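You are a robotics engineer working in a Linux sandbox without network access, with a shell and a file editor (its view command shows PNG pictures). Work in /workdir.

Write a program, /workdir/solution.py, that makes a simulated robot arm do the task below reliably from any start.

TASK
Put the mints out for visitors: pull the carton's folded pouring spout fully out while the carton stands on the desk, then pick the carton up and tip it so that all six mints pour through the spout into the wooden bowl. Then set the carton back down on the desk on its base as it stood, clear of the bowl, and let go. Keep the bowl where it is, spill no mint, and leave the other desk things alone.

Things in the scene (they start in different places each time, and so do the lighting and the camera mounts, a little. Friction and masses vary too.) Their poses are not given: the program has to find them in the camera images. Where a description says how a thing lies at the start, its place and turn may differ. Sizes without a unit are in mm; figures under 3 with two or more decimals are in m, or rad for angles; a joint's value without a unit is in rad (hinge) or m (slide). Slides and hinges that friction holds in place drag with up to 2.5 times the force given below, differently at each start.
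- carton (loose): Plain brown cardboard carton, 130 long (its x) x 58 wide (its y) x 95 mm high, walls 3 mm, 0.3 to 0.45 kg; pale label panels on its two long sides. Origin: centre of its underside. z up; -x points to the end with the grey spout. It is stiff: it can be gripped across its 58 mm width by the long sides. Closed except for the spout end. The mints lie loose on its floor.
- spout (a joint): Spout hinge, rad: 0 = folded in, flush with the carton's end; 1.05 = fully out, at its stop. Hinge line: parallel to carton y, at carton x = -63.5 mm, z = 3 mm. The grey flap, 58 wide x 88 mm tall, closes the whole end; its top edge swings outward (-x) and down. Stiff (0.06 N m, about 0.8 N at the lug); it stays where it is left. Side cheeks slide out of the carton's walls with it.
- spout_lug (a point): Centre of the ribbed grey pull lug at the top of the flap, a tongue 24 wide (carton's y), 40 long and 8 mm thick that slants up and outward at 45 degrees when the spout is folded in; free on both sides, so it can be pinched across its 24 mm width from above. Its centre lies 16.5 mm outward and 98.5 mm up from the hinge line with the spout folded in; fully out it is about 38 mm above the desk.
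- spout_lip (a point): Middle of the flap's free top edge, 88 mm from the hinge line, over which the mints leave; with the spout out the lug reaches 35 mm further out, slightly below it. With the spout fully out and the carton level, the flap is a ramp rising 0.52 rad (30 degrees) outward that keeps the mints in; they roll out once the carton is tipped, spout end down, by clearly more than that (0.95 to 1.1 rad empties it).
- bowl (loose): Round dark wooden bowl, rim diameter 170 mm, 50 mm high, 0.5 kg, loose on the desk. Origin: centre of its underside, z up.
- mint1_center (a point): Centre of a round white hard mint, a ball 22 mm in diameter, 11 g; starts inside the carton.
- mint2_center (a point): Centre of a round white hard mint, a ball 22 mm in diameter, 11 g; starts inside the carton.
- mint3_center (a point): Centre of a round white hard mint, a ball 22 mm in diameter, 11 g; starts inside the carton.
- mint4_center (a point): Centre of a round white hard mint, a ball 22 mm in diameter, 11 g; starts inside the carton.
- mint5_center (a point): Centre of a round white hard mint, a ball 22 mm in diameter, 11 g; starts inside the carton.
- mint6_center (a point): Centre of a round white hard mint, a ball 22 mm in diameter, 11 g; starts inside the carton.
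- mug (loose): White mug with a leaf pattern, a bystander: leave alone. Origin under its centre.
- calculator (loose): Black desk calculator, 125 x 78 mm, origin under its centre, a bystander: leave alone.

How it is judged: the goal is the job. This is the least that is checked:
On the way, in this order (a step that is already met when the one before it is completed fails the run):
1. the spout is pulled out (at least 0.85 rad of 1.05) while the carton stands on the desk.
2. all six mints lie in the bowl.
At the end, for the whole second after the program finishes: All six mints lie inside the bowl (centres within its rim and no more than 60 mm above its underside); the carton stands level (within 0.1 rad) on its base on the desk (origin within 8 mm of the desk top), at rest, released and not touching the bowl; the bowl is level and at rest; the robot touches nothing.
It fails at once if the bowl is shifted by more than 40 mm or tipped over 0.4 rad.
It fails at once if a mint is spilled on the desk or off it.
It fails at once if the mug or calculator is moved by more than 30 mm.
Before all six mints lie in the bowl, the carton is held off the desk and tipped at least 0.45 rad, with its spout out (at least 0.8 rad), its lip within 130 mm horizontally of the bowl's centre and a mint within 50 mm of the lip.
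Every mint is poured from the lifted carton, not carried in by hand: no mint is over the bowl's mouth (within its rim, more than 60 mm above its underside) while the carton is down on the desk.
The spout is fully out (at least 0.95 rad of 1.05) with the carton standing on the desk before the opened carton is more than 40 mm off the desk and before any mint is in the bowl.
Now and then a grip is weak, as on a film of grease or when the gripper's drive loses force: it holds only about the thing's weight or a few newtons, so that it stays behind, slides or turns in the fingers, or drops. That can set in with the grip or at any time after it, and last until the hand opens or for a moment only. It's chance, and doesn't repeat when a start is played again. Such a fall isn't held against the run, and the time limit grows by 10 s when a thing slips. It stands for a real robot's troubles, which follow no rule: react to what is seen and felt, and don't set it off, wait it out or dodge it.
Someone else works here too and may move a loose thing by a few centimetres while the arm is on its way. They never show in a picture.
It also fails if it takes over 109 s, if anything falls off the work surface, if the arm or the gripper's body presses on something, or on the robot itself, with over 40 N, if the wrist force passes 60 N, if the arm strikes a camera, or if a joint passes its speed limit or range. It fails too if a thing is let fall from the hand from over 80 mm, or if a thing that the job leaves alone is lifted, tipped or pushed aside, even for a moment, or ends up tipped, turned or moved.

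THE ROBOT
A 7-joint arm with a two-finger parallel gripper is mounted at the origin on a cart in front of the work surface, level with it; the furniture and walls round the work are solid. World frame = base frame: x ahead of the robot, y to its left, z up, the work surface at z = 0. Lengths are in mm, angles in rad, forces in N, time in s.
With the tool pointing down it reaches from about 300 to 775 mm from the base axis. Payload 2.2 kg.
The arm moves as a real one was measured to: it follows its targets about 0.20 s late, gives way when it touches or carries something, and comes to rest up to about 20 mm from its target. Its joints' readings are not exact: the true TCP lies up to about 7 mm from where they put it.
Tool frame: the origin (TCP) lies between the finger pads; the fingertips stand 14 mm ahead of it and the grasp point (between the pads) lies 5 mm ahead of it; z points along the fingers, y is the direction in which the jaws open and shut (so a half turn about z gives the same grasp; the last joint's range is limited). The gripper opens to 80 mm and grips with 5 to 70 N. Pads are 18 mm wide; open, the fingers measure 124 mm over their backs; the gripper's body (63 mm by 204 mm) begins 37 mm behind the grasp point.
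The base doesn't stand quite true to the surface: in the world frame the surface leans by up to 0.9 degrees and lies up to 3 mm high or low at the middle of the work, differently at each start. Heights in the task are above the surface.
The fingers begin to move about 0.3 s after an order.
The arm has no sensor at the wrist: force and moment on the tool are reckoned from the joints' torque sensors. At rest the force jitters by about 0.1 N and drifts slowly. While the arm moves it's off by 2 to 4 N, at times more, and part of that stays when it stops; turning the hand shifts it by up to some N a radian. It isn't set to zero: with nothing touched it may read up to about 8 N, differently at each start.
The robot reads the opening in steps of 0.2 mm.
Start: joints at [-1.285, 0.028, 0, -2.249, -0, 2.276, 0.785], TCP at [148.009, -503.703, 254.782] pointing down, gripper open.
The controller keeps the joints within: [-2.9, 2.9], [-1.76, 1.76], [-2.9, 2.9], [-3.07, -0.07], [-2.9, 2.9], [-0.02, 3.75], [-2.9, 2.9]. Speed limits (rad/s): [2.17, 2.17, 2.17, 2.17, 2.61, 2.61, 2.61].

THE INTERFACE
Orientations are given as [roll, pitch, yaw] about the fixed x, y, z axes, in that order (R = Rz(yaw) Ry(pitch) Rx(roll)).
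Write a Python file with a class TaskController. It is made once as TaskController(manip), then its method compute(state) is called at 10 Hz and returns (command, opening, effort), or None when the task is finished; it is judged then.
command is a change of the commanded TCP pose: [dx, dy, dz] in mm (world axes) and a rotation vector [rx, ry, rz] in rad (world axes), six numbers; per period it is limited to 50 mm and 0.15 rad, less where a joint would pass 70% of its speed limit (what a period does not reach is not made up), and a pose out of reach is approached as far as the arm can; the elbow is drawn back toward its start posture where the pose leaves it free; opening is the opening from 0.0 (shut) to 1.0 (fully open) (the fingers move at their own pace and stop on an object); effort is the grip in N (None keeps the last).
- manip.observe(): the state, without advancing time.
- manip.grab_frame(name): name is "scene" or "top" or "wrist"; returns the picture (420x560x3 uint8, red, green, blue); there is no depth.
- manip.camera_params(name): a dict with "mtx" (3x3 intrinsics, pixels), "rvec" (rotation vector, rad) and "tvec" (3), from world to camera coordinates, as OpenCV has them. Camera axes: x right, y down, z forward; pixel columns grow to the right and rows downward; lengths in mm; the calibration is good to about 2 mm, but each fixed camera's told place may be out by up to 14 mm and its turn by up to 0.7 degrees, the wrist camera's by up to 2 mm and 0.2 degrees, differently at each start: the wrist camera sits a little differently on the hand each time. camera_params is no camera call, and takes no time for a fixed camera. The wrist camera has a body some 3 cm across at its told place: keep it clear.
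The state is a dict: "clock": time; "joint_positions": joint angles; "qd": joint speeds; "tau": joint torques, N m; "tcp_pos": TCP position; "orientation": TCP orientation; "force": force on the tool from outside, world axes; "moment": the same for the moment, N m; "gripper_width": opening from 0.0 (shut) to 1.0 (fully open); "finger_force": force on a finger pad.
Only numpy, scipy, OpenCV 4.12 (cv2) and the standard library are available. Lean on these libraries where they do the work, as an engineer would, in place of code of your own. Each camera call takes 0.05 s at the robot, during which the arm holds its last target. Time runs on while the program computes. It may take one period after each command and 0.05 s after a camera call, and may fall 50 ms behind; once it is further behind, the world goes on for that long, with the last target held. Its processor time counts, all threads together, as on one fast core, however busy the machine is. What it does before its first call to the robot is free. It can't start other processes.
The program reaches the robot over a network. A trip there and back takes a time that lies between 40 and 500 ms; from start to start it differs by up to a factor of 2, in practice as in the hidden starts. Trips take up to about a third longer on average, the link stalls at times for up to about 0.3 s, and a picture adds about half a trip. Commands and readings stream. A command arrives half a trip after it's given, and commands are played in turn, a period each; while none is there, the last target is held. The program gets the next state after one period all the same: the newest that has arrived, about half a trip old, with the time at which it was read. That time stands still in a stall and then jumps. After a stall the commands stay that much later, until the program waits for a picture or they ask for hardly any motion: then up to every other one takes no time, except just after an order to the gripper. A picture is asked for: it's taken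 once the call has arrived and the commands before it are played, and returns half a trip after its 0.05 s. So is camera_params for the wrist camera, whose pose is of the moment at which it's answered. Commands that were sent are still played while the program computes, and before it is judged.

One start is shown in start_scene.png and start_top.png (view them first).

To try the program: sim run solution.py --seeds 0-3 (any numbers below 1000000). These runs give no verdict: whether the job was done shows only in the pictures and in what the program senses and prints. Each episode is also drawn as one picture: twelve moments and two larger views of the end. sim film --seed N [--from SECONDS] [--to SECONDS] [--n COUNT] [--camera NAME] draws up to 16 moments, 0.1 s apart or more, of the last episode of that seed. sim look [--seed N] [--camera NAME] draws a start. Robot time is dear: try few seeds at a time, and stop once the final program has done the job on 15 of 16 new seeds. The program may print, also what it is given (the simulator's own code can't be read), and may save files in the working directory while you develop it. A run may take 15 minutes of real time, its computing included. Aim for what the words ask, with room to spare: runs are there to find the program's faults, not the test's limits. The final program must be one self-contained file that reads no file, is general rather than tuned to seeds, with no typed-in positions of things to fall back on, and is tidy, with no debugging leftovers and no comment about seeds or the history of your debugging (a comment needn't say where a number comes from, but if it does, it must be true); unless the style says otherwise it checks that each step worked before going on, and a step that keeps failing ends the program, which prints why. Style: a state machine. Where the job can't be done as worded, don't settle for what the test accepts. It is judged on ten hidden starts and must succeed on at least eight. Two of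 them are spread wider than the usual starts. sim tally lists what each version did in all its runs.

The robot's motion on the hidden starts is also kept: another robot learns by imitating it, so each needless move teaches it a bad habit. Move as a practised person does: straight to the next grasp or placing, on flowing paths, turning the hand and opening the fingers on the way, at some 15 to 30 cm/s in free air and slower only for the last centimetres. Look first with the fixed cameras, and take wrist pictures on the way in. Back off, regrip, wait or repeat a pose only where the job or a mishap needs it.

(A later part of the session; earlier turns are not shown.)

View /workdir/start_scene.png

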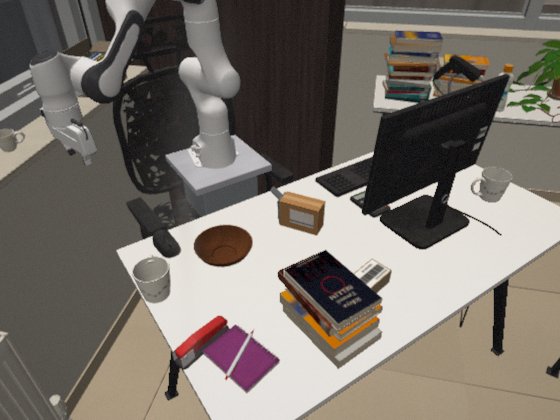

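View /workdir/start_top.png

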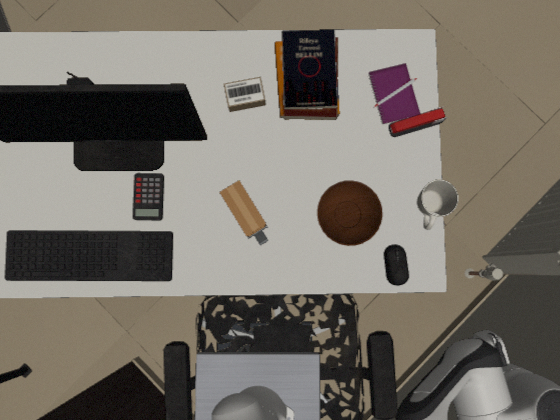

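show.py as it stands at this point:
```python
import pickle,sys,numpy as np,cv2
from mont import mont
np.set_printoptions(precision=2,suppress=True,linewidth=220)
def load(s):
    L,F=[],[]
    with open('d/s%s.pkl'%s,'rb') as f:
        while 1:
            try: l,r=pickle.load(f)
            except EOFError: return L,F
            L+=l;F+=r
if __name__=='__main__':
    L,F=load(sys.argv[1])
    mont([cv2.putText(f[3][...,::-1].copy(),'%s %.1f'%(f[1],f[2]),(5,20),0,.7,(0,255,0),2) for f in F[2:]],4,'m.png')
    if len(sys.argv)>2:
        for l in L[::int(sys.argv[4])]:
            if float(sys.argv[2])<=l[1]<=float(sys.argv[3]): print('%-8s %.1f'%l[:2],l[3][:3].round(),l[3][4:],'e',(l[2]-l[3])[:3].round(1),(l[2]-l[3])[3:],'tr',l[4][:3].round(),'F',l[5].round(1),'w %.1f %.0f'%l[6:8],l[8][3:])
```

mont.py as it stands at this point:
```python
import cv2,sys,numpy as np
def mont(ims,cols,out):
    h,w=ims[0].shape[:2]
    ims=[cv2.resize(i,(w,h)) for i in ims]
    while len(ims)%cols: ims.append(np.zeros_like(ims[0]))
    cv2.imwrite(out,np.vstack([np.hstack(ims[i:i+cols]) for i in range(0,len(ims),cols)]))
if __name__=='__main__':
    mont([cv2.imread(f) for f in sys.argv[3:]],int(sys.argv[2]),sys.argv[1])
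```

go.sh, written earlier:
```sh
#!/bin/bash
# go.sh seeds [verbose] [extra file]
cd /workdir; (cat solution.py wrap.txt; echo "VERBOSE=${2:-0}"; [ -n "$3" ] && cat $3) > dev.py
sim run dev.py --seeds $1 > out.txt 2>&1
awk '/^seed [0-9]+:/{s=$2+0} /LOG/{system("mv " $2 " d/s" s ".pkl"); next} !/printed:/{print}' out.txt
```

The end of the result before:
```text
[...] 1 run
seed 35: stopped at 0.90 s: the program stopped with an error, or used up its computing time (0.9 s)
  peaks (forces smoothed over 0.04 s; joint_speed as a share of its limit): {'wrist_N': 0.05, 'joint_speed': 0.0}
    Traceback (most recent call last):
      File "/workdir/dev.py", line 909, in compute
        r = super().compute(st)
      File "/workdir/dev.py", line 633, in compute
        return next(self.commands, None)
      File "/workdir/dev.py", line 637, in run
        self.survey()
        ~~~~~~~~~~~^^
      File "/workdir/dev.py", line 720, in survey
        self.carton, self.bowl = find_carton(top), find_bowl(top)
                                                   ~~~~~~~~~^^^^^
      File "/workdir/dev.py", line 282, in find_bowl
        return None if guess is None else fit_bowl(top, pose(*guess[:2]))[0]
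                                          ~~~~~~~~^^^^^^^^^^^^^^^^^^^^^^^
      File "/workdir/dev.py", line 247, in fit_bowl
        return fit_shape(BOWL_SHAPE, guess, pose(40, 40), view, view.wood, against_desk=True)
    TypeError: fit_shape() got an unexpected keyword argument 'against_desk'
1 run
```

```bash
cd /workdir; sed -i 's/view, mask):/view, mask, **k):/; s/_fit(shape, guess, spread, view, mask)/_fit(shape, guess, spread, view, mask, **k)/' wrap.txt
cat > ends.py <<'E'
import sys,cv2
from show import load
from mont import mont
ims=[]
for s in sys.argv[1:]:
    L,F=load(s)
    def last(c,st=None):
        x=[f for f in F if f[0]==c and (st is None or f[1]==st)] or [F[0]]
        im=x[-1][3][...,::-1]
        if c!='wrist': im=im[60:330,100:460]
        return cv2.putText(cv2.resize(im,(480,360)),'%s %s %.1f'%(s,x[-1][1],x[-1][2]),(5,20),0,.6,(0,255,0),2)
    ims+=[last('scene','carry'),last('scene','pour'),last('wrist'),last('top')]
mont(ims,4,'m.png')
E
./go.sh 0,1,2,28,35 0; python3 ends.py 0 1 2 28 35
```

View /workdir/m.png

```text
seed 0: ran (64.84 s, 0.64 s of it while the program computed)
  peaks (forces smoothed over 0.04 s; joint_speed as a share of its limit): {'wrist_N': 11.47, 'joint_speed': 0.47}
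      5.4 inspect  w 79.9 carton [593.93  10.51   5.04   0.    -0.01  -0.47] spout 0.120
      8.2 pinch    w 23.9 pitch 0.30 -0.04999999999999982
     12.2 pull     w 38.6 
     14.6 inspect  w 45.9 carton [593.5   10.63   4.43   0.    -0.01  -0.45] spout 1.050
     18.0 grasp    w 57.0 grip [-4.02  0.   70.57  0.    0.11 -0.  ] heading [ 0.8 -0. ] bowl [ 542.6  -259.12    5.04]
     21.7 carry    w 57.0 
    26.2 s: the carton slipped in the fingers.
     26.2 pour     w 57.0 
     32.1 set_down w 73.4 
     34.4 inspect  w 79.9 carton [587.81  14.97   4.06   0.    -0.01  -0.47] spout 1.050
     38.0 grasp    w 57.5 grip [-4.62 -0.   71.3  -0.    0.11 -0.  ] heading [ 0.8 -0. ] bowl [ 542.6  -259.12    5.04]
     39.2 carry    w 50.0 
    39.2 s: the carton dropped.
     41.1 recover  w 79.9 
     43.1 inspect  w 79.9 carton [588.95  13.67   4.91   0.    -0.01  -0.48] spout 1.050
     46.9 grasp    w 57.0 grip [-4.46  0.   69.58  0.    0.1  -0.  ] heading [ 0.8 -0. ] bowl [ 542.6  -259.12    5.04]
     50.6 carry    w 57.0 
     55.2 pour     w 57.0 
     60.6 set_down w 72.7 
     62.8 inspect  w 79.9 carton [585.64  12.66   4.87   0.01  -0.01  -0.48] spout 1.050
    Done: the carton is back and 6 mints are seen in the bowl.
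     63.4 verify   w 79.9 
seed 1: ran (36.2 s, 0.28 s of it while the program computed)
  peaks (forces smoothed over 0.04 s; joint_speed as a share of its limit): {'wrist_N': 11.51, 'joint_speed': 0.44}
      4.4 inspect  w 79.9 carton [ 526.76 -196.39    1.01   -0.01    0.      0.19] spout 0.115
      7.1 pinch    w 23.7 pitch 0.30 -0.24999999999999978
     10.4 pull     w 41.1 
     13.2 inspect  w 45.9 carton [ 525.82 -202.42   -0.23   -0.01    0.01    0.2 ] spout 1.035
     16.5 grasp    w 57.0 grip [ 2.82 -0.   88.03 -0.    0.57 -0.  ] heading [-1.6  0.7] bowl [651.24  44.91   1.01]
     20.7 carry    w 57.0 
     26.0 pour     w 57.0 
     31.9 set_down w 74.4 
     34.2 inspect  w 79.9 carton [ 525.07 -200.6     0.06   -0.01    0.01    0.21] spout 1.035
    Done: the carton is back and 6 mints are seen in the bowl.
     34.8 verify   w 79.9 
seed 2: ran (34.16 s, 0.3 s of it while the program computed)
  peaks (forces smoothed over 0.04 s; joint_speed as a share of its limit): {'wrist_N': 10.54, 'joint_speed': 0.49}
      4.4 inspect  w 79.9 carton [ 526.24 -184.52   -1.67   -0.01   -0.01    0.22] spout 0.060
      7.0 pinch    w 23.7 pitch 0.30 -0.24999999999999978
     10.5 pull     w 32.8 
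     13.3 inspect  w 45.9 carton [ 523.19 -191.21   -2.75   -0.01   -0.01    0.22] spout 1.045
     16.5 grasp    w 57.0 grip [ 2.71 -0.   87.97 -0.    0.57 -0.  ] heading [-1.2  0. ] bowl [612.45  55.18  -1.67]
     20.4 carry    w 57.0 
     24.8 pour     w 57.0 
     30.0 set_down w 67.1 
     32.2 inspect  w 79.9 carton [ 521.69 -190.83   -2.35   -0.01   -0.01    0.23] spout 1.045
    Done: the carton is back and 6 mints are seen in the bowl.
     32.7 verify   w 79.9 
seed 28: stopped at 7.78 s: the arm or the gripper's body pressed on something with over 40 N (gripper body/arm wrist3 on monitor_c_c0) (7.78 s, 0.38 s of it while the program computed)
  peaks (forces smoothed over 0.04 s; joint_speed as a share of its limit): {'wrist_N': 41.94, 'joint_speed': 0.5}
      5.7 inspect  w 79.9 carton [667.83  71.07  42.53   0.01   0.99  -0.56] spout 1.030
    7.5 s: the fingers missed the carton.
      7.5 grasp    w 79.9 grip None heading [-0.2  0. ] bowl [ 465.84 -202.68   42.53]
seed 35: ran (30.62 s, 0.17 s of it while the program computed)
  peaks (forces smoothed over 0.04 s; joint_speed as a share of its limit): {'wrist_N': 36.79, 'joint_speed': 0.45}
      4.0 inspect  w 79.9 carton [ 518.17 -270.67   -1.57   -0.01    0.      0.44] spout 0.125
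      6.5 pinch    w 23.7 pitch -0.10 -0.25
     10.0 pull     w 38.2 
    12.5 s: the spout is not fully out.
     12.5 inspect  w 45.9 carton [ 517.13 -273.47   -1.67   -0.01    0.      0.45] spout 0.805
     16.2 pinch    w 23.9 pitch -0.25 -0.24999999999999978
     18.4 pull     w 38.4 
    20.9 s: the spout is not fully out.
     20.9 inspect  w 45.9 carton [ 518.03 -273.23   -1.83   -0.01    0.      0.47] spout 0.850
     24.5 pinch    w 23.9 pitch -0.25 -0.25
     26.8 pull     w 39.1 
    Stopped: the spout is not fully out, 3 times.
seed 0 drawn, picture: /workdir/pics/film_21_0.png
seed 1 drawn, picture: /workdir/pics/film_21_1.png
seed 2 drawn, picture: /workdir/pics/film_21_2.png
seed 28 drawn, picture: /workdir/pics/film_21_28.png
seed 35 drawn, picture: /workdir/pics/film_21_35.png
5 run
```

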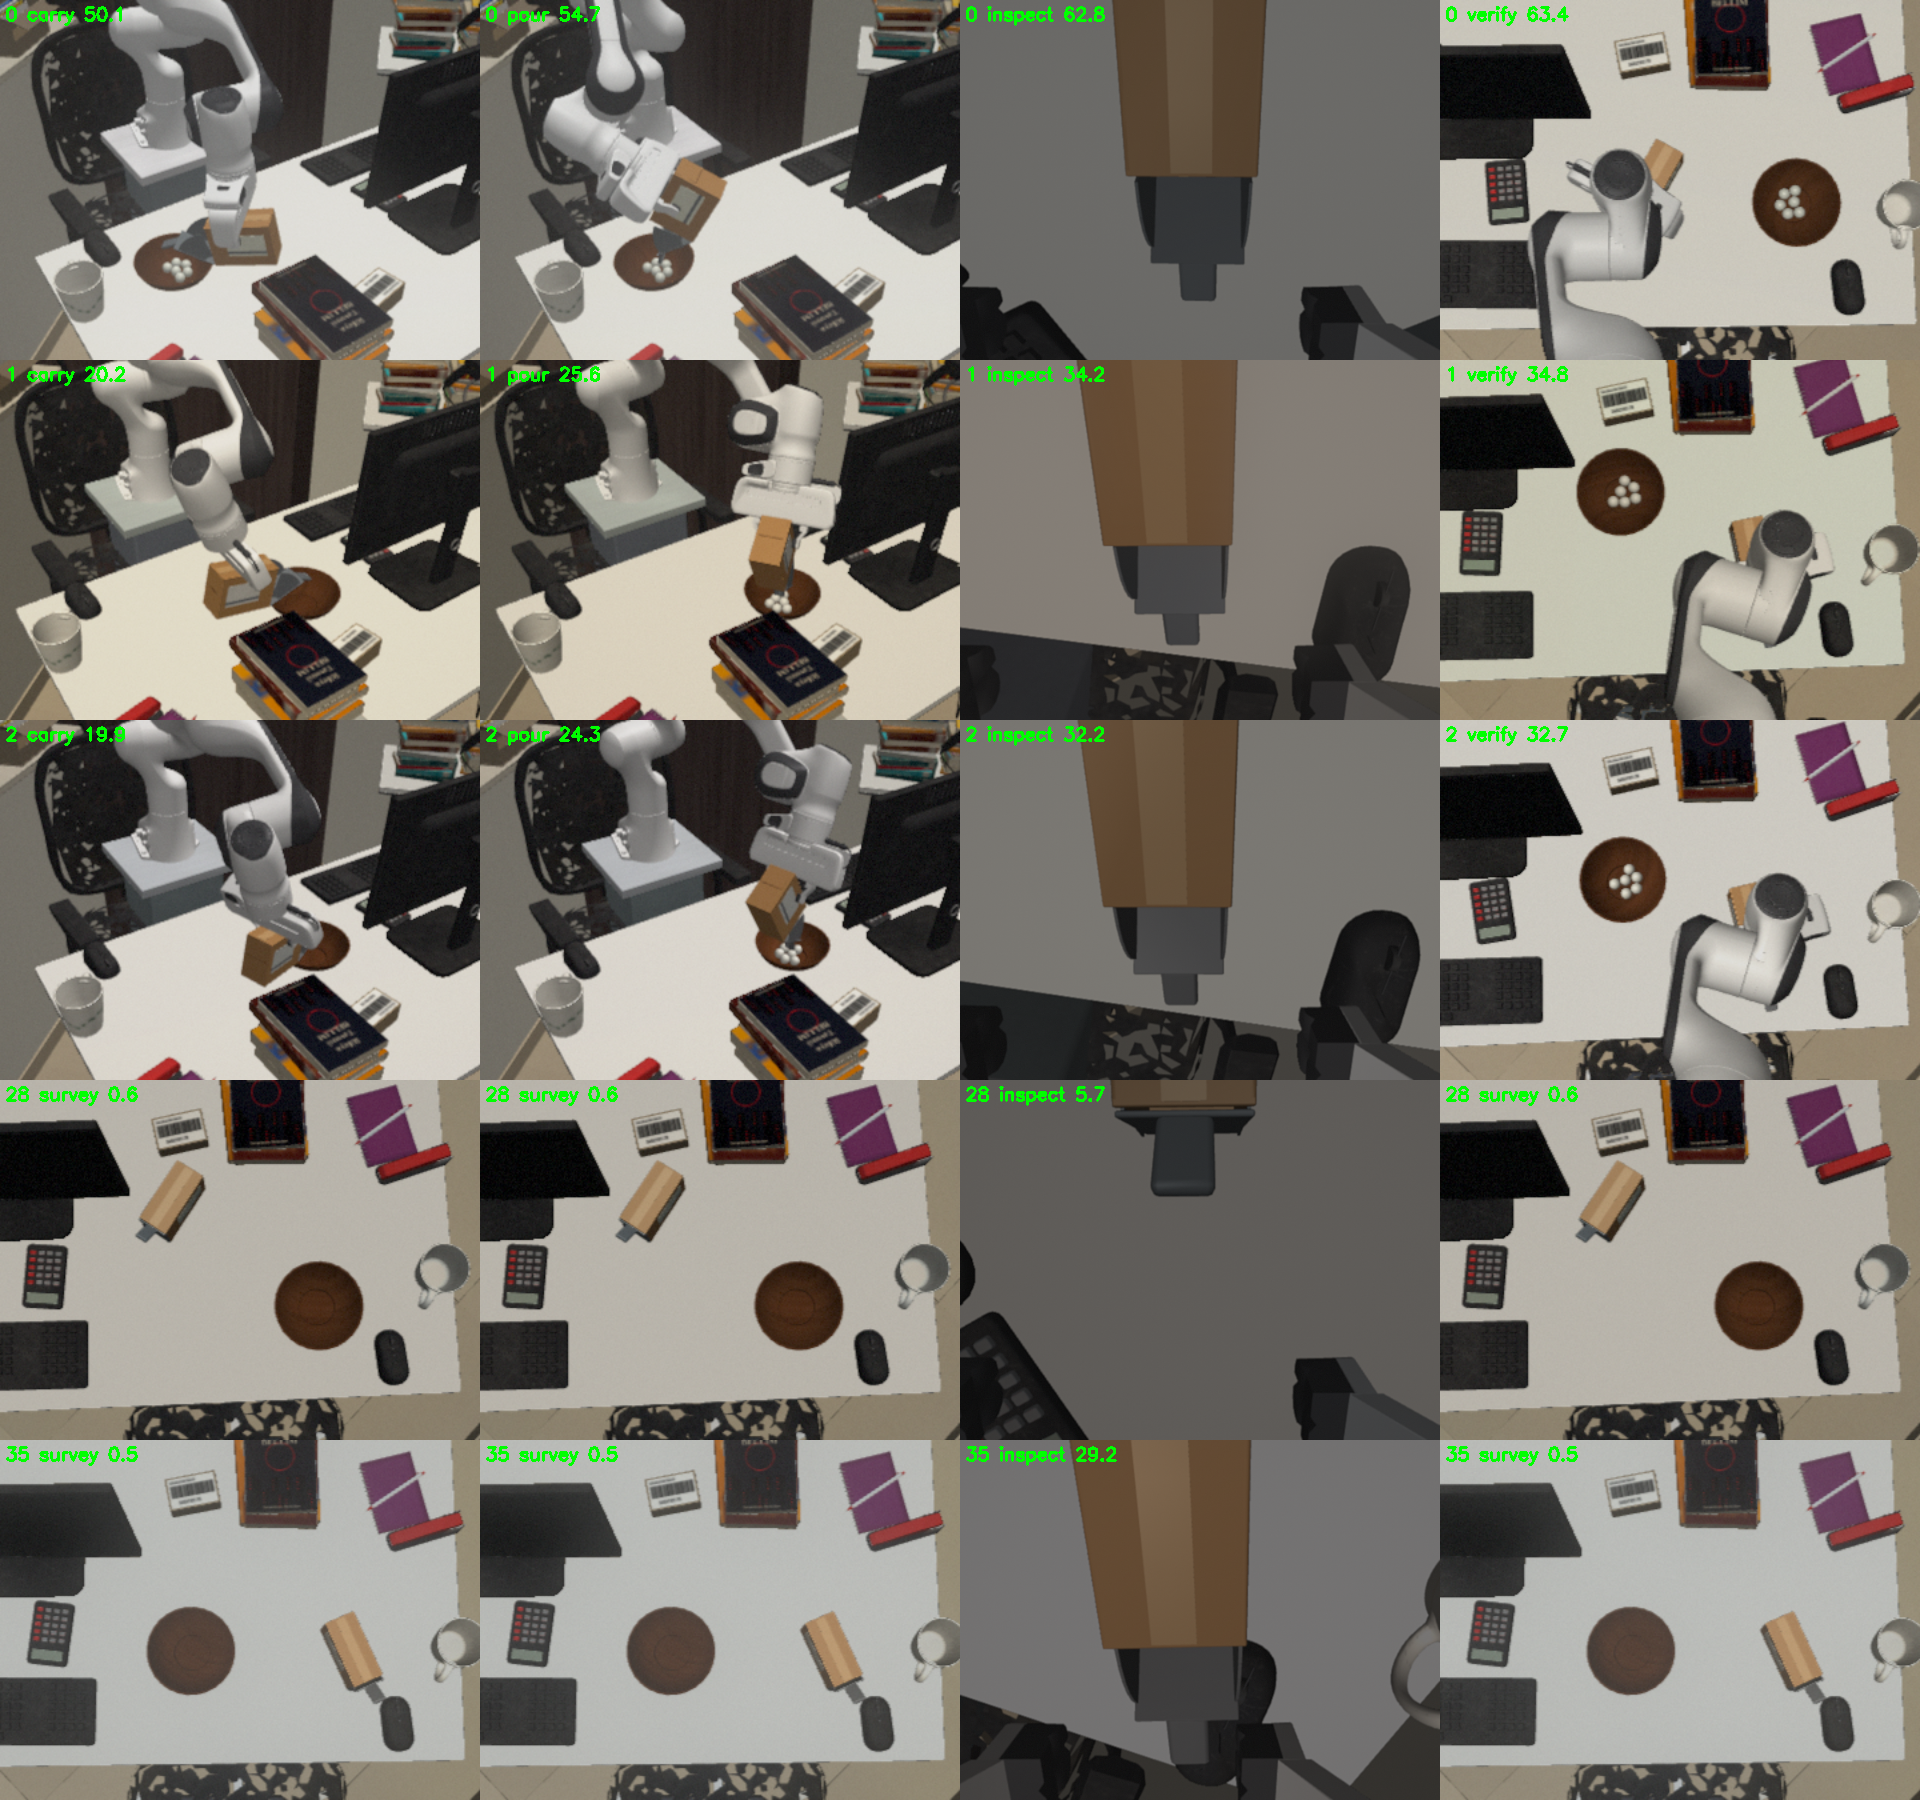

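```bash
cd /workdir; python3 show.py 35 6 10.5 2 | cut -c1-150;python3 show.py 1 7 14 2 | cut -c1-150; python3 show.py 0 21 27 4 | cut -c1-150; python3 show.py 0 36 41.5 1 | cut -c1-150
```

View /workdir/m.png

```text
pinch    6.2 [ 430. -312.  106.] [-0.1   0.44] e [ 1.1 -1.5  0.8] [0.01 0.   0.  ] tr [ 3. -1. -1.] F [-0.8  1.  -0.3] w 47.3 0 [-2.31  0.06  2.68 -0.
pinch    6.4 [ 430. -312.  106.] [-0.1   0.44] e [ 1.1 -1.4  0.7] [0.01 0.   0.  ] tr [ 3. -1. -1.] F [-0.9  1.5  0.4] w 28.7 0 [-2.31  0.06  2.68 -0.
pull     6.6 [ 429. -312.  105.] [-0.11  0.44] e [ 2.1 -1.   1. ] [0.01 0.01 0.01] tr [ 3. -1. -1.] F [-1.2  2.3  4.2] w 23.7 12 [-2.31  0.07  2.68 -0
pull     6.8 [ 423. -314.  103.] [-0.15  0.44] e [7.9 0.6 3.6] [0.01 0.05 0.01] tr [ 3. -0. -1.] F [-1.7  2.6  5. ] w 23.7 12 [-2.31  0.07  2.68 -0.38
pull     7.0 [ 413. -317.   98.] [-0.21  0.45] e [17.8  3.9  8.7] [0.01 0.11 0.  ] tr [ 2.  0. -1.] F [-3.2  2.9  4.8] w 23.7 12 [-2.31  0.08  2.68 -0
pull     7.2 [ 403. -321.   91.] [-0.24  0.45] e [26.7  7.7 15.2] [0.   0.11 0.  ] tr [ 2.  0. -1.] F [-1.2  2.   6.3] w 23.7 12 [-2.32  0.15  2.7  -0
pull     7.4 [ 394. -326.   82.] [-0.25  0.45] e [28.8  9.3 20.8] [0.   0.06 0.  ] tr [ 1.  0. -2.] F [1.4 1.2 1.2] w 23.7 12 [-2.35  0.25  2.74 -0.57
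pull     7.6 [ 387. -329.   73.] [-0.25  0.45] e [25.   9.2 24.7] [ 0.    0.02 -0.  ] tr [ 1.  0. -2.] F [0.9 1.6 0.8] w 23.7 12 [-2.37  0.34  2.77 -0
pull     7.8 [ 380. -333.   62.] [-0.25  0.45] e [20.9  8.2 27.7] [-0.  0.  0.] tr [ 0.  1. -3.] F [1.4 2.  2. ] w 23.7 12 [-2.39  0.38  2.8  -0.74]
pull     8.0 [ 374. -336.   51.] [-0.25  0.45] e [17.5  7.  30.8] [-0. -0.  0.] tr [-0.  1. -4.] F [-1.1  1.3  0.7] w 23.7 12 [-2.4   0.4   2.82 -0.78
pull     8.2 [ 370. -338.   40.] [-0.25  0.45] e [12.9  5.2 30.8] [-0. -0.  0.] tr [-0.  1. -4.] F [-1.4  1.6  1.8] w 23.7 12 [-2.4   0.41  2.84 -0.81
pull     8.4 [ 369. -338.   35.] [-0.25  0.45] e [ 7.9  3.2 25.6] [-0. -0.  0.] tr [-0.  1. -5.] F [-1.9  0.7  2.9] w 23.7 12 [-2.41  0.41  2.87 -0.83
pull     8.6 [ 368. -339.   34.] [-0.25  0.45] e [ 6.4  2.5 22.8] [-0.01 -0.    0.01] tr [-1.  1. -7.] F [-0.7  5.  14.1] w 23.7 20 [-2.41  0.41  2.88
pull     8.8 [ 368. -339.   34.] [-0.25  0.45] e [ 6.3  2.5 22.6] [-0.02 -0.01  0.01] tr [-1.  1. -9.] F [-1.2  6.6 17.6] w 23.7 21 [-2.41  0.41  2.89
pull     9.0 [ 368. -339.   34.] [-0.25  0.45] e [ 6.2  2.5 22.5] [-0.02 -0.01  0.01] tr [ -3.   0. -11.] F [-1.4  7.1 19.9] w 23.7 22 [-2.41  0.41  2
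pull     9.2 [ 368. -339.   34.] [-0.25  0.45] e [ 6.2  2.5 22.4] [-0.02 -0.01  0.01] tr [ -4.  -0. -14.] F [-1.7  7.7 21.6] w 23.7 23 [-2.41  0.41  2
pull     9.4 [ 368. -339.   34.] [-0.25  0.45] e [ 6.2  2.5 22.3] [-0.02 -0.01  0.01] tr [ -4.  -0. -14.] F [-1.4  8.3 23.4] w 23.4 24 [-2.41  0.41  2
pull     9.6 [ 368. -339.   34.] [-0.25  0.45] e [ 6.1  2.4 22.3] [-0.02 -0.01  0.01] tr [ -4.  -0. -14.] F [-1.6  8.3 24.5] w 23.4 25 [-2.41  0.41  2
pull     9.8 [ 368. -339.   34.] [-0.25  0.45] e [ 6.1  2.4 22.3] [-0.02 -0.01  0.01] tr [ -4.  -0. -14.] F [-1.5  8.  24.8] w 23.4 25 [-2.41  0.41  2
inspect  10.0 [ 368. -339.   34.] [-0.25  0.45] e [ 6.1  6.7 21.2] [-0.01 -0.01  0.01] tr [ -5.  -1. -15.] F [-3.8 12.4 26.6] w 38.2 12 [-2.42  0.41  
inspect  10.2 [ 368. -339.   42.] [-0.25  0.45] e [ 6.1  8.7 12.8] [-0.01 -0.01  0.01] tr [ -6.  -3. -18.] F [-5.5 13.8 29.4] w 45.6 13 [-2.42  0.41  
inspect  10.4 [ 368. -339.   64.] [-0.25  0.45] e [ 5.8  8.7 -9. ] [-0.01 -0.01  0.02] tr [ -7.  -4. -20.] F [-4.3 13.4 27. ] w 45.9 13 [-2.42  0.41  
pull     7.1 [ 434. -213.  109.] [0.3  0.19] e [-0.2 -0.9  0.1] [0.01 0.01 0.02] tr [ 6. -2. -3.] F [ 2.2  4.  -1.1] w 23.7 12 [-2.26 -0.27  2.29  0.3
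pull     7.3 [ 431. -214.  108.] [0.27 0.19] e [ 3.1 -0.6  1.3] [0.01 0.04 0.02] tr [ 6. -2. -3.] F [ 1.3  3.9 -0. ] w 23.7 12 [-2.26 -0.27  2.29  0.3
pull     7.5 [ 422. -215.  104.] [0.2  0.19] e [11.8  0.5  4.9] [0.   0.11 0.02] tr [ 6. -1. -3.] F [0.6 3.7 0.7] w 23.7 12 [-2.26 -0.27  2.29  0.37]
pull     7.7 [ 411. -217.   98.] [0.11 0.19] e [23.3  1.8 10.7] [0.   0.2  0.02] tr [ 6. -1. -3.] F [ 0.3  3.9 -0.4] w 23.7 12 [-2.26 -0.27  2.29  0.3
pull     7.9 [ 401. -219.   91.] [0.01 0.19] e [34.8  2.3 17.3] [-0.01  0.27  0.01] tr [ 5. -1. -3.] F [-0.8  5.6  7.9] w 23.7 12 [-2.27 -0.27  2.33  
pull     8.1 [ 391. -221.   83.] [-0.08  0.19] e [40.1  3.5 23.5] [-0.01  0.29 -0.  ] tr [ 4. -1. -3.] F [-2.6  6.1 10.9] w 23.7 12 [-2.34 -0.23  2.44
pull     8.3 [ 383. -222.   75.] [-0.16  0.19] e [36.6  2.8 26.7] [-0.01  0.27 -0.01] tr [ 3. -0. -4.] F [-3.4  4.6  9.7] w 23.7 12 [-2.43 -0.17  2.59
pull     8.5 [ 376. -224.   65.] [-0.22  0.19] e [30.1  2.1 27.8] [-0.    0.23 -0.01] tr [ 1. -0. -4.] F [-3.5  4.3  8.8] w 23.7 12 [-2.52 -0.07  2.74
pull     8.7 [ 371. -225.   54.] [-0.24  0.19] e [25.7  2.8 30. ] [ 0.    0.15 -0.01] tr [ 0.  0. -5.] F [0.9 2.7 2.3] w 23.7 12 [-2.59  0.1   2.89 -0
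pull     8.9 [ 366. -226.   44.] [-0.25  0.19] e [21.3  3.7 30.9] [ 0.    0.07 -0.01] tr [-1.  0. -6.] F [1.9 2.9 3.2] w 23.7 12 [-2.63  0.28  3.01 -0
pull     9.1 [ 365. -227.   40.] [-0.25  0.19] e [14.4  2.4 25.3] [ 0.    0.02 -0.01] tr [-2.  0. -6.] F [3.2 3.6 2.1] w 23.7 12 [-2.66  0.36  3.1  -0
pull     9.3 [ 364. -227.   39.] [-0.25  0.19] e [ 6.5 -0.1 14.7] [ 0.   -0.   -0.01] tr [-2.  0. -7.] F [1.3 4.4 1.5] w 23.7 12 [-2.67  0.36  3.16 -0
pull     9.5 [ 364. -227.   39.] [-0.25  0.19] e [ 1.7 -0.8  4.7] [ 0.   -0.01 -0.01] tr [-2.  0. -7.] F [1.8 2.5 1.6] w 23.7 12 [-2.68  0.36  3.2  -0
pull     9.7 [ 364. -227.   39.] [-0.25  0.19] e [ 0.  -0.9 -0.2] [ 0.   -0.01 -0.01] tr [-2.  0. -7.] F [1.3 3.1 3.4] w 23.7 12 [-2.68  0.34  3.22 -0
pull     9.9 [ 364. -227.   39.] [-0.25  0.19] e [ 0.1 -1.7 -0.6] [-0.   -0.01  0.01] tr [-2.  0. -7.] F [-0.7  2.5  3.9] w 23.7 12 [-2.68  0.32  3.22
pull     10.1 [ 364. -227.   39.] [-0.25  0.19] e [ 0.1 -1.8 -0.5] [-0.   -0.01  0.01] tr [-2.  0. -7.] F [-0.9  2.2  3.4] w 23.7 12 [-2.68  0.29  3.2
pull     10.2 [ 364. -227.   39.] [-0.25  0.19] e [-0.8 -1.  -1.6] [ 0.   -0.01  0.01] tr [-2.  0. -7.] F [-0.2  2.2 -0.5] w 30.7 0 [-2.68  0.27  3.22
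inspect  10.5 [ 364. -227.   42.] [-0.25  0.19] e [-2.3  0.4 -6.5] [ 0.   -0.01  0.01] tr [-2.  0. -6.] F [0.8 2.7 0.9] w 45.4 0 [-2.68  0.25  3.22 -0
inspect  10.7 [ 364. -227.   57.] [-0.25  0.19] e [ -2.1   0.4 -21.7] [ 0.   -0.01  0.01] tr [-1.  0. -6.] F [1.1 3.  1. ] w 45.9 0 [-2.68  0.23  3.22
inspect  10.9 [ 365. -226.   83.] [-0.25  0.19] e [ -3.    0.1 -47.5] [ 0.01 -0.01  0.01] tr [-1.  0. -5.] F [1.7 3.1 0.9] w 45.9 0 [-2.68  0.21  3.22
inspect  11.1 [ 372. -225.  106.] [-0.22  0.19] e [ -9.1  -1.7 -69.7] [ 0.01 -0.04  0.01] tr [-1.  0. -4.] F [ 1.2  3.7 -0.5] w 45.9 0 [-2.68  0.19  3
inspect  11.3 [ 386. -222.  122.] [-0.17  0.19] e [-18.5  -6.1 -73.2] [ 0.01 -0.11 -0.  ] tr [-1.  0. -3.] F [ 0.5  2.4 -1.1] w 45.9 0 [-2.69  0.18  3
inspect  11.5 [ 404. -218.  135.] [-0.1   0.19] e [-30.2 -10.9 -60.1] [ 0.01 -0.18  0.  ] tr [-2.  1. -2.] F [0.2 2.7 1.3] w 45.9 0 [-2.69  0.18  3.12
inspect  11.7 [ 425. -214.  151.] [-0.02  0.19] e [-49.6 -14.9 -54.2] [ 0.01 -0.22  0.  ] tr [-2.  1. -0.] F [ 0.   1.1 -0.4] w 45.9 0 [-2.69  0.18  3
inspect  11.9 [ 450. -208.  169.] [0.07 0.19] e [-64.1 -12.5 -55. ] [ 0.01 -0.25  0.01] tr [-1.  1.  1.] F [ 0.6  1.8 -0.6] w 45.9 0 [-2.67  0.11  2.9
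inspect  12.1 [ 467. -204.  183.] [0.14 0.19] e [-65.7  -9.3 -52.7] [ 0.01 -0.24  0.01] tr [-1.  1.  2.] F [0.2 2.1 0.5] w 45.9 0 [-2.61  0.    2.79  
inspect  12.3 [ 473. -203.  187.] [0.16 0.19] e [-50.4  -4.8 -37.5] [ 0.01 -0.17  0.01] tr [-0.  1.  2.] F [ 0.4  1.9 -0.8] w 45.9 0 [-2.51 -0.11  2.6
inspect  12.4 [ 473. -203.  187.] [0.16 0.19] e [-29.8   0.4 -14.4] [-0.01 -0.09  0.01] tr [1. 1. 2.] F [ 1.4  3.6 -0.7] w 45.9 0 [-2.4  -0.17  2.45  
inspect  12.7 [ 473. -203.  187.] [0.16 0.19] e [-12.2   4.5   2.6] [-0.01 -0.03  0.01] tr [1. 1. 2.] F [0.6 4.  0.4] w 45.9 0 [-2.31 -0.21  2.32  0.3
grasp    13.4 [ 475. -203.  185.] [0.17 0.19] e [-6.3  0.9  3.2] [-0.01 -0.02  0.  ] tr [1. 0. 2.] F [ 1.7  2.8 -0.3] w 45.9 0 [-2.26 -0.22  2.28  0.3
grasp    13.6 [ 484. -203.  176.] [0.24 0.19] e [-15.7   0.3  12.3] [-0.01 -0.09  0.  ] tr [2. 0. 2.] F [ 1.5  2.6 -0.4] w 45.9 0 [-2.26 -0.22  2.28  
grasp    13.8 [ 501. -202.  160.] [0.37 0.19] e [-32.5  -0.7  28.7] [-0.01 -0.21  0.  ] tr [3. 0. 1.] F [ 2.   3.2 -1.2] w 45.9 0 [-2.26 -0.22  2.28  
pour     21.8 [ 644. -154.  162.] [-0.09  0.8 ] e [-0.  -1.7 -6. ] [0.01 0.01 0.02] tr [9. 1. 6.] F [-4.9 -3.6 -7.2] w 57.0 60 [-1.79  0.01  2.36 -0.3
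pour     22.2 [ 640. -159.  164.] [-0.18  0.8 ] e [ 4.1  2.6 -8.7] [0.01 0.09 0.02] tr [9. 1. 9.] F [-5.  -3.7 -7.7] w 57.0 60 [-1.79  0.01  2.36 -0.3
pour     22.6 [ 635. -164.  168.] [-0.3  0.8] e [ 11.2   9.2 -11.6] [0.02 0.18 0.01] tr [ 9.  1. 11.] F [-5.2 -4.8 -8.3] w 57.0 60 [-1.79  0.07  2.37 
pour     23.0 [ 628. -171.  174.] [-0.42  0.8 ] e [ 19.3   6.8 -14.7] [0.03 0.17 0.  ] tr [ 6.  2. 13.] F [-4.5 -6.2 -7.1] w 57.0 60 [-1.82  0.2   2.4
pour     23.4 [ 620. -180.  185.] [-0.54  0.8 ] e [ 20.6   9.4 -18.7] [ 0.02  0.17 -0.  ] tr [ 2.  2. 15.] F [-4.8 -4.3 -9.8] w 57.0 60 [-1.88  0.36  
pour     23.8 [ 611. -188.  195.] [-0.66  0.8 ] e [ 17.6  11.  -17.5] [ 0.02  0.16 -0.01] tr [-0.  3. 16.] F [ -4.1  -4.  -10.3] w 57.0 60 [-1.94  0.5
pour     24.2 [ 601. -199.  203.] [-0.78  0.8 ] e [ 16.9  12.  -12.5] [ 0.    0.16 -0.01] tr [-2.  3. 17.] F [-3.6 -4.7 -9.1] w 57.0 60 [-1.98  0.72  
pour     24.6 [ 591. -209.  211.] [-0.89  0.8 ] e [ 15.1  12.5 -10.6] [-0.01  0.16 -0.01] tr [-2.  3. 17.] F [-3.5 -2.2 -9.6] w 57.0 60 [-2.02  0.89  
pour     25.0 [ 587. -213.  214.] [-0.95  0.8 ] e [ 7.5  7.1 -6.4] [-0.    0.1  -0.01] tr [-2.  4. 17.] F [ -1.9  -3.9 -10.5] w 57.0 60 [-2.03  1.02  
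set_down 26.4 [ 594. -207.  211.] [-0.9  0.8] e [-8.4 -6.8  4. ] [ 0.   -0.05 -0.  ] tr [-2.  4. 17.] F [-3.2 -3.3 -9. ] w 57.0 60 [-2.04  1.12  2.28 
set_down 26.8 [ 622. -177.  188.] [-0.61  0.8 ] e [-37.  -36.1  26.6] [ 0.   -0.35 -0.  ] tr [-1.  4. 17.] F [-2.9 -4.6 -8.9] w 57.0 60 [-2.04  1.12  
grasp    36.0 [583.  17.  77.] [ 0.09 -0.47] e [-15.3   3.4  38.9] [-0.01  0.   -0.02] tr [ 5.  4. -2.] F [-2.1 -0.6 -0. ] w 79.9 0 [-2.09  0.05  2.42
grasp    36.1 [583.  17.  76.] [ 0.09 -0.47] e [-12.    2.2  29.2] [-0.01  0.01 -0.02] tr [ 6.  4. -2.] F [-2.   0.3 -2.2] w 79.9 0 [-2.07  0.06  2.43
grasp    36.2 [583.  17.  76.] [ 0.09 -0.47] e [-9.6  1.6 18.7] [-0.01  0.01 -0.02] tr [ 7.  4. -3.] F [-1.   2.1 -3. ] w 79.9 0 [-2.06  0.06  2.44  1
grasp    36.3 [583.  17.  76.] [ 0.09 -0.47] e [-8.2  1.4 11.1] [-0.02  0.01 -0.02] tr [ 7.  3. -3.] F [-3.3  1.2 -2.9] w 79.9 0 [-2.05  0.06  2.45  1
grasp    36.4 [583.  17.  76.] [ 0.09 -0.47] e [-7.1  1.3  6.2] [-0.02  0.01 -0.02] tr [ 8.  3. -3.] F [-3.8  1.1 -2.8] w 79.9 0 [-2.04  0.06  2.46  1
grasp    36.5 [583.  17.  76.] [ 0.09 -0.47] e [-5.8  1.   2.5] [-0.02  0.01 -0.02] tr [ 9.  3. -3.] F [-3.   1.2 -2.2] w 79.9 0 [-2.04  0.06  2.46  1
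grasp    36.6 [583.  17.  76.] [ 0.09 -0.47] e [-4.8  0.7  0.7] [-0.02  0.01 -0.01] tr [ 9.  3. -3.] F [-3.9  1.7 -1.6] w 79.9 0 [-2.03  0.06  2.46  1
grasp    37.2 [583.  17.  76.] [ 0.09 -0.47] e [-0.2 -1.1 -1. ] [-0.01  0.01 -0.01] tr [ 9.  3. -3.] F [-2.7  0.6 -1.5] w 79.9 0 [-2.02  0.06  2.47  1
grasp    37.3 [583.  17.  76.] [ 0.09 -0.47] e [-0.1 -1.1 -1. ] [-0.01  0.01 -0.01] tr [ 9.  3. -3.] F [-2.8  0.2 -1.8] w 73.2 0 [-2.02  0.06  2.47  1
grasp    37.4 [583.  17.  76.] [ 0.09 -0.47] e [-0.1 -1.  -1. ] [-0.01  0.01 -0.01] tr [ 9.  3. -3.] F [-2.4  0.1 -1.4] w 63.5 0 [-2.02  0.06  2.47  1
carry    38.0 [583.  17.  77.] [ 0.09 -0.47] e [ 0.2 -0.5 -1.5] [-0.01  0.01 -0.01] tr [ 9.  3. -3.] F [-3.6  0.1 -1.5] w 57.5 13 [-2.02  0.06  2.47  
carry    38.1 [583.  17.  79.] [ 0.09 -0.47] e [ 0.1 -0.5 -4. ] [-0.01  0.   -0.01] tr [ 9.  3. -3.] F [-3.3 -0.3 -1.5] w 57.5 13 [-2.02  0.06  2.47  
carry    38.2 [583.  17.  85.] [ 0.09 -0.47] e [ 0.1 -0.5 -9.6] [-0.01  0.   -0.01] tr [ 9.  3. -3.] F [-3.5 -0.1 -1.5] w 57.5 13 [-2.02  0.06  2.47  
carry    38.3 [583.  17.  94.] [ 0.09 -0.47] e [ -0.1  -0.4 -19. ] [-0.01  0.   -0.01] tr [ 9.  3. -3.] F [-3.1  0.  -1.5] w 57.5 13 [-2.02  0.06  2.4
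carry    38.4 [583.  17. 107.] [ 0.1  -0.47] e [ -0.3  -0.4 -31.5] [-0.01 -0.   -0.01] tr [ 9.  3. -3.] F [-3.   0.1 -1.4] w 57.5 13 [-2.02  0.06  2.4
carry    38.5 [583.  17. 121.] [ 0.1  -0.47] e [ -0.6  -0.  -45.6] [-0.01 -0.   -0.01] tr [ 9.  4. -3.] F [-3.2 -0.1 -1.8] w 57.5 13 [-2.02  0.06  2.4
carry    38.6 [584.  15. 134.] [ 0.1  -0.46] e [ -1.2   1.5 -58.7] [-0.01 -0.   -0.02] tr [ 9.  4. -2.] F [-3.9 -0.2 -2.5] w 57.5 13 [-2.02  0.06  2.4
carry    38.7 [585.  12. 144.] [ 0.1  -0.43] e [ -2.1   5.1 -68.7] [-0.   -0.   -0.04] tr [ 9.  4. -2.] F [-3.6  0.4 -2.7] w 57.5 13 [-2.02  0.06  2.4
carry    38.8 [588.   5. 151.] [ 0.09 -0.38] e [ -2.8  11.  -73.9] [-0.    0.   -0.09] tr [ 8.  4. -1.] F [-3.7  0.1 -4.5] w 57.5 13 [-2.02  0.06  2.4
carry    38.9 [591.  -3. 155.] [ 0.08 -0.32] e [ -4.   19.  -72.9] [ 0.    0.01 -0.16] tr [ 8.  4. -1.] F [-2.8  0.9 -4.8] w 57.5 13 [-2.01  0.06  2.4
carry    39.0 [595. -14. 156.] [ 0.07 -0.24] e [ -6.   28.6 -64.6] [ 0.    0.02 -0.24] tr [ 8.  4. -0.] F [-3.9 -0.4 -3.6] w 57.5 13 [-2.01  0.06  2.4
carry    39.1 [599. -25. 157.] [ 0.06 -0.16] e [ -8.1  38.9 -50.1] [ 0.    0.03 -0.31] tr [8. 4. 0.] F [-3.1  0.7 -4. ] w 57.5 13 [-2.01  0.06  2.41  
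recover  39.2 [599. -25. 157.] [ 0.06 -0.16] e [ -6.4  37.9 -36.3] [ 0.01  0.03 -0.3 ] tr [8. 4. 0.] F [-3.8  0.7 -2.7] w 50.0 0 [-2.    0.06  2.39  1
recover  39.3 [599. -25. 157.] [ 0.06 -0.16] e [ -4.1  36.1 -22.2] [ 0.01  0.03 -0.27] tr [8. 4. 0.] F [-2.9  1.4 -1.7] w 30.2 0 [-2.    0.06  2.36  1
recover  39.4 [599. -25. 157.] [ 0.06 -0.16] e [ -2.   31.7 -12. ] [ 0.02  0.02 -0.23] tr [8. 4. 0.] F [-2.9  0.1 -2. ] w 10.4 0 [-1.99  0.06  2.35  1
recover  39.5 [599. -25. 157.] [ 0.06 -0.16] e [ 0.4 22.8 -6.3] [ 0.02  0.01 -0.16] tr [8. 4. 0.] F [-3.   2.  -1.8] w 1.0 0 [-1.99  0.05  2.35  1.05]
recover  39.6 [599. -25. 157.] [ 0.06 -0.16] e [ 2.3 12.  -4.3] [ 0.03  0.   -0.09] tr [8. 4. 0.] F [-3.4  1.3 -2. ] w 0.5 0 [-1.98  0.04  2.35  0.97]
recover  39.7 [599. -25. 157.] [ 0.06 -0.16] e [ 3.1  3.5 -3.4] [ 0.03 -0.   -0.05] tr [8. 4. 0.] F [-2.5 -0.7 -2.8] w 0.5 0 [-1.98  0.03  2.35  0.92]
recover  39.8 [599. -25. 157.] [ 0.06 -0.16] e [ 3.2 -0.8 -3.1] [ 0.03 -0.   -0.03] tr [8. 4. 0.] F [-3.2  0.3 -2. ] w 0.5 0 [-1.98  0.03  2.35  0.9 ]
recover  39.9 [599. -25. 157.] [ 0.06 -0.16] e [ 3.2 -0.4 -3. ] [ 0.03 -0.   -0.02] tr [8. 4. 0.] F [-3.7  0.9 -2.1] w 5.8 0 [-1.98  0.03  2.35  0.89]
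recover  40.0 [599. -25. 157.] [ 0.06 -0.16] e [ 3.3  1.3 -3. ] [ 0.03 -0.   -0.02] tr [8. 4. 0.] F [-3.   0.2 -3. ] w 15.2 0 [-1.98  0.03  2.35  0.89
recover  40.1 [599. -25. 157.] [ 0.06 -0.16] e [ 3.4  2.2 -3. ] [ 0.03 -0.   -0.01] tr [8. 4. 0.] F [-4.4  0.  -3.6] w 25.8 0 [-1.98  0.03  2.35  0.89
recover  40.2 [599. -25. 157.] [ 0.06 -0.16] e [ 3.4  2.3 -3. ] [ 0.03 -0.   -0.01] tr [8. 4. 0.] F [-4.2 -0.1 -3.6] w 36.0 0 [-1.98  0.03  2.35  0.89
recover  40.3 [599. -25. 157.] [ 0.06 -0.16] e [ 3.4  2.3 -3. ] [ 0.03 -0.   -0.01] tr [8. 4. 0.] F [-4.1 -0.3 -3.5] w 45.9 0 [-1.98  0.03  2.35  0.89
recover  40.4 [599. -25. 157.] [ 0.06 -0.16] e [ 3.4  2.3 -3. ] [ 0.03 -0.   -0.01] tr [8. 4. 0.] F [-4.3  0.1 -3.2] w 55.8 0 [-1.98  0.03  2.35  0.89
recover  40.5 [599. -25. 157.] [ 0.06 -0.16] e [ 3.4  2.3 -3. ] [ 0.03 -0.   -0.01] tr [8. 4. 0.] F [-4.2  0.2 -3.2] w 65.7 0 [-1.98  0.03  2.35  0.89
inspect  41.1 [599. -25. 158.] [ 0.06 -0.16] e [ 3.4  2.3 -3.6] [ 0.03 -0.   -0.01] tr [7. 4. 1.] F [-4.5  0.6 -2.8] w 79.9 0 [-1.98  0.03  2.35  0.89
inspect  41.2 [598. -25. 160.] [ 0.06 -0.16] e [ 3.8  1.8 -5.7] [ 0.03 -0.   -0.01] tr [7. 3. 1.] F [-4.2  0.6 -2.9] w 79.9 0 [-1.98  0.03  2.35  0.89
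inspect  41.3 [596. -22. 164.] [ 0.06 -0.17] e [ 5.8 -0.7 -9.9] [ 0.03 -0.01  0.  ] tr [7. 3. 1.] F [-4.2  0.5 -2.7] w 79.9 0 [-1.98  0.03  2.35  0.89
inspect  41.4 [591. -16. 170.] [ 0.07 -0.2 ] e [ 10.9  -6.9 -15.7] [ 0.03 -0.01  0.03] tr [6. 3. 2.] F [-4.   0.7 -2.8] w 79.9 0 [-1.98  0.03  2.35  0
```

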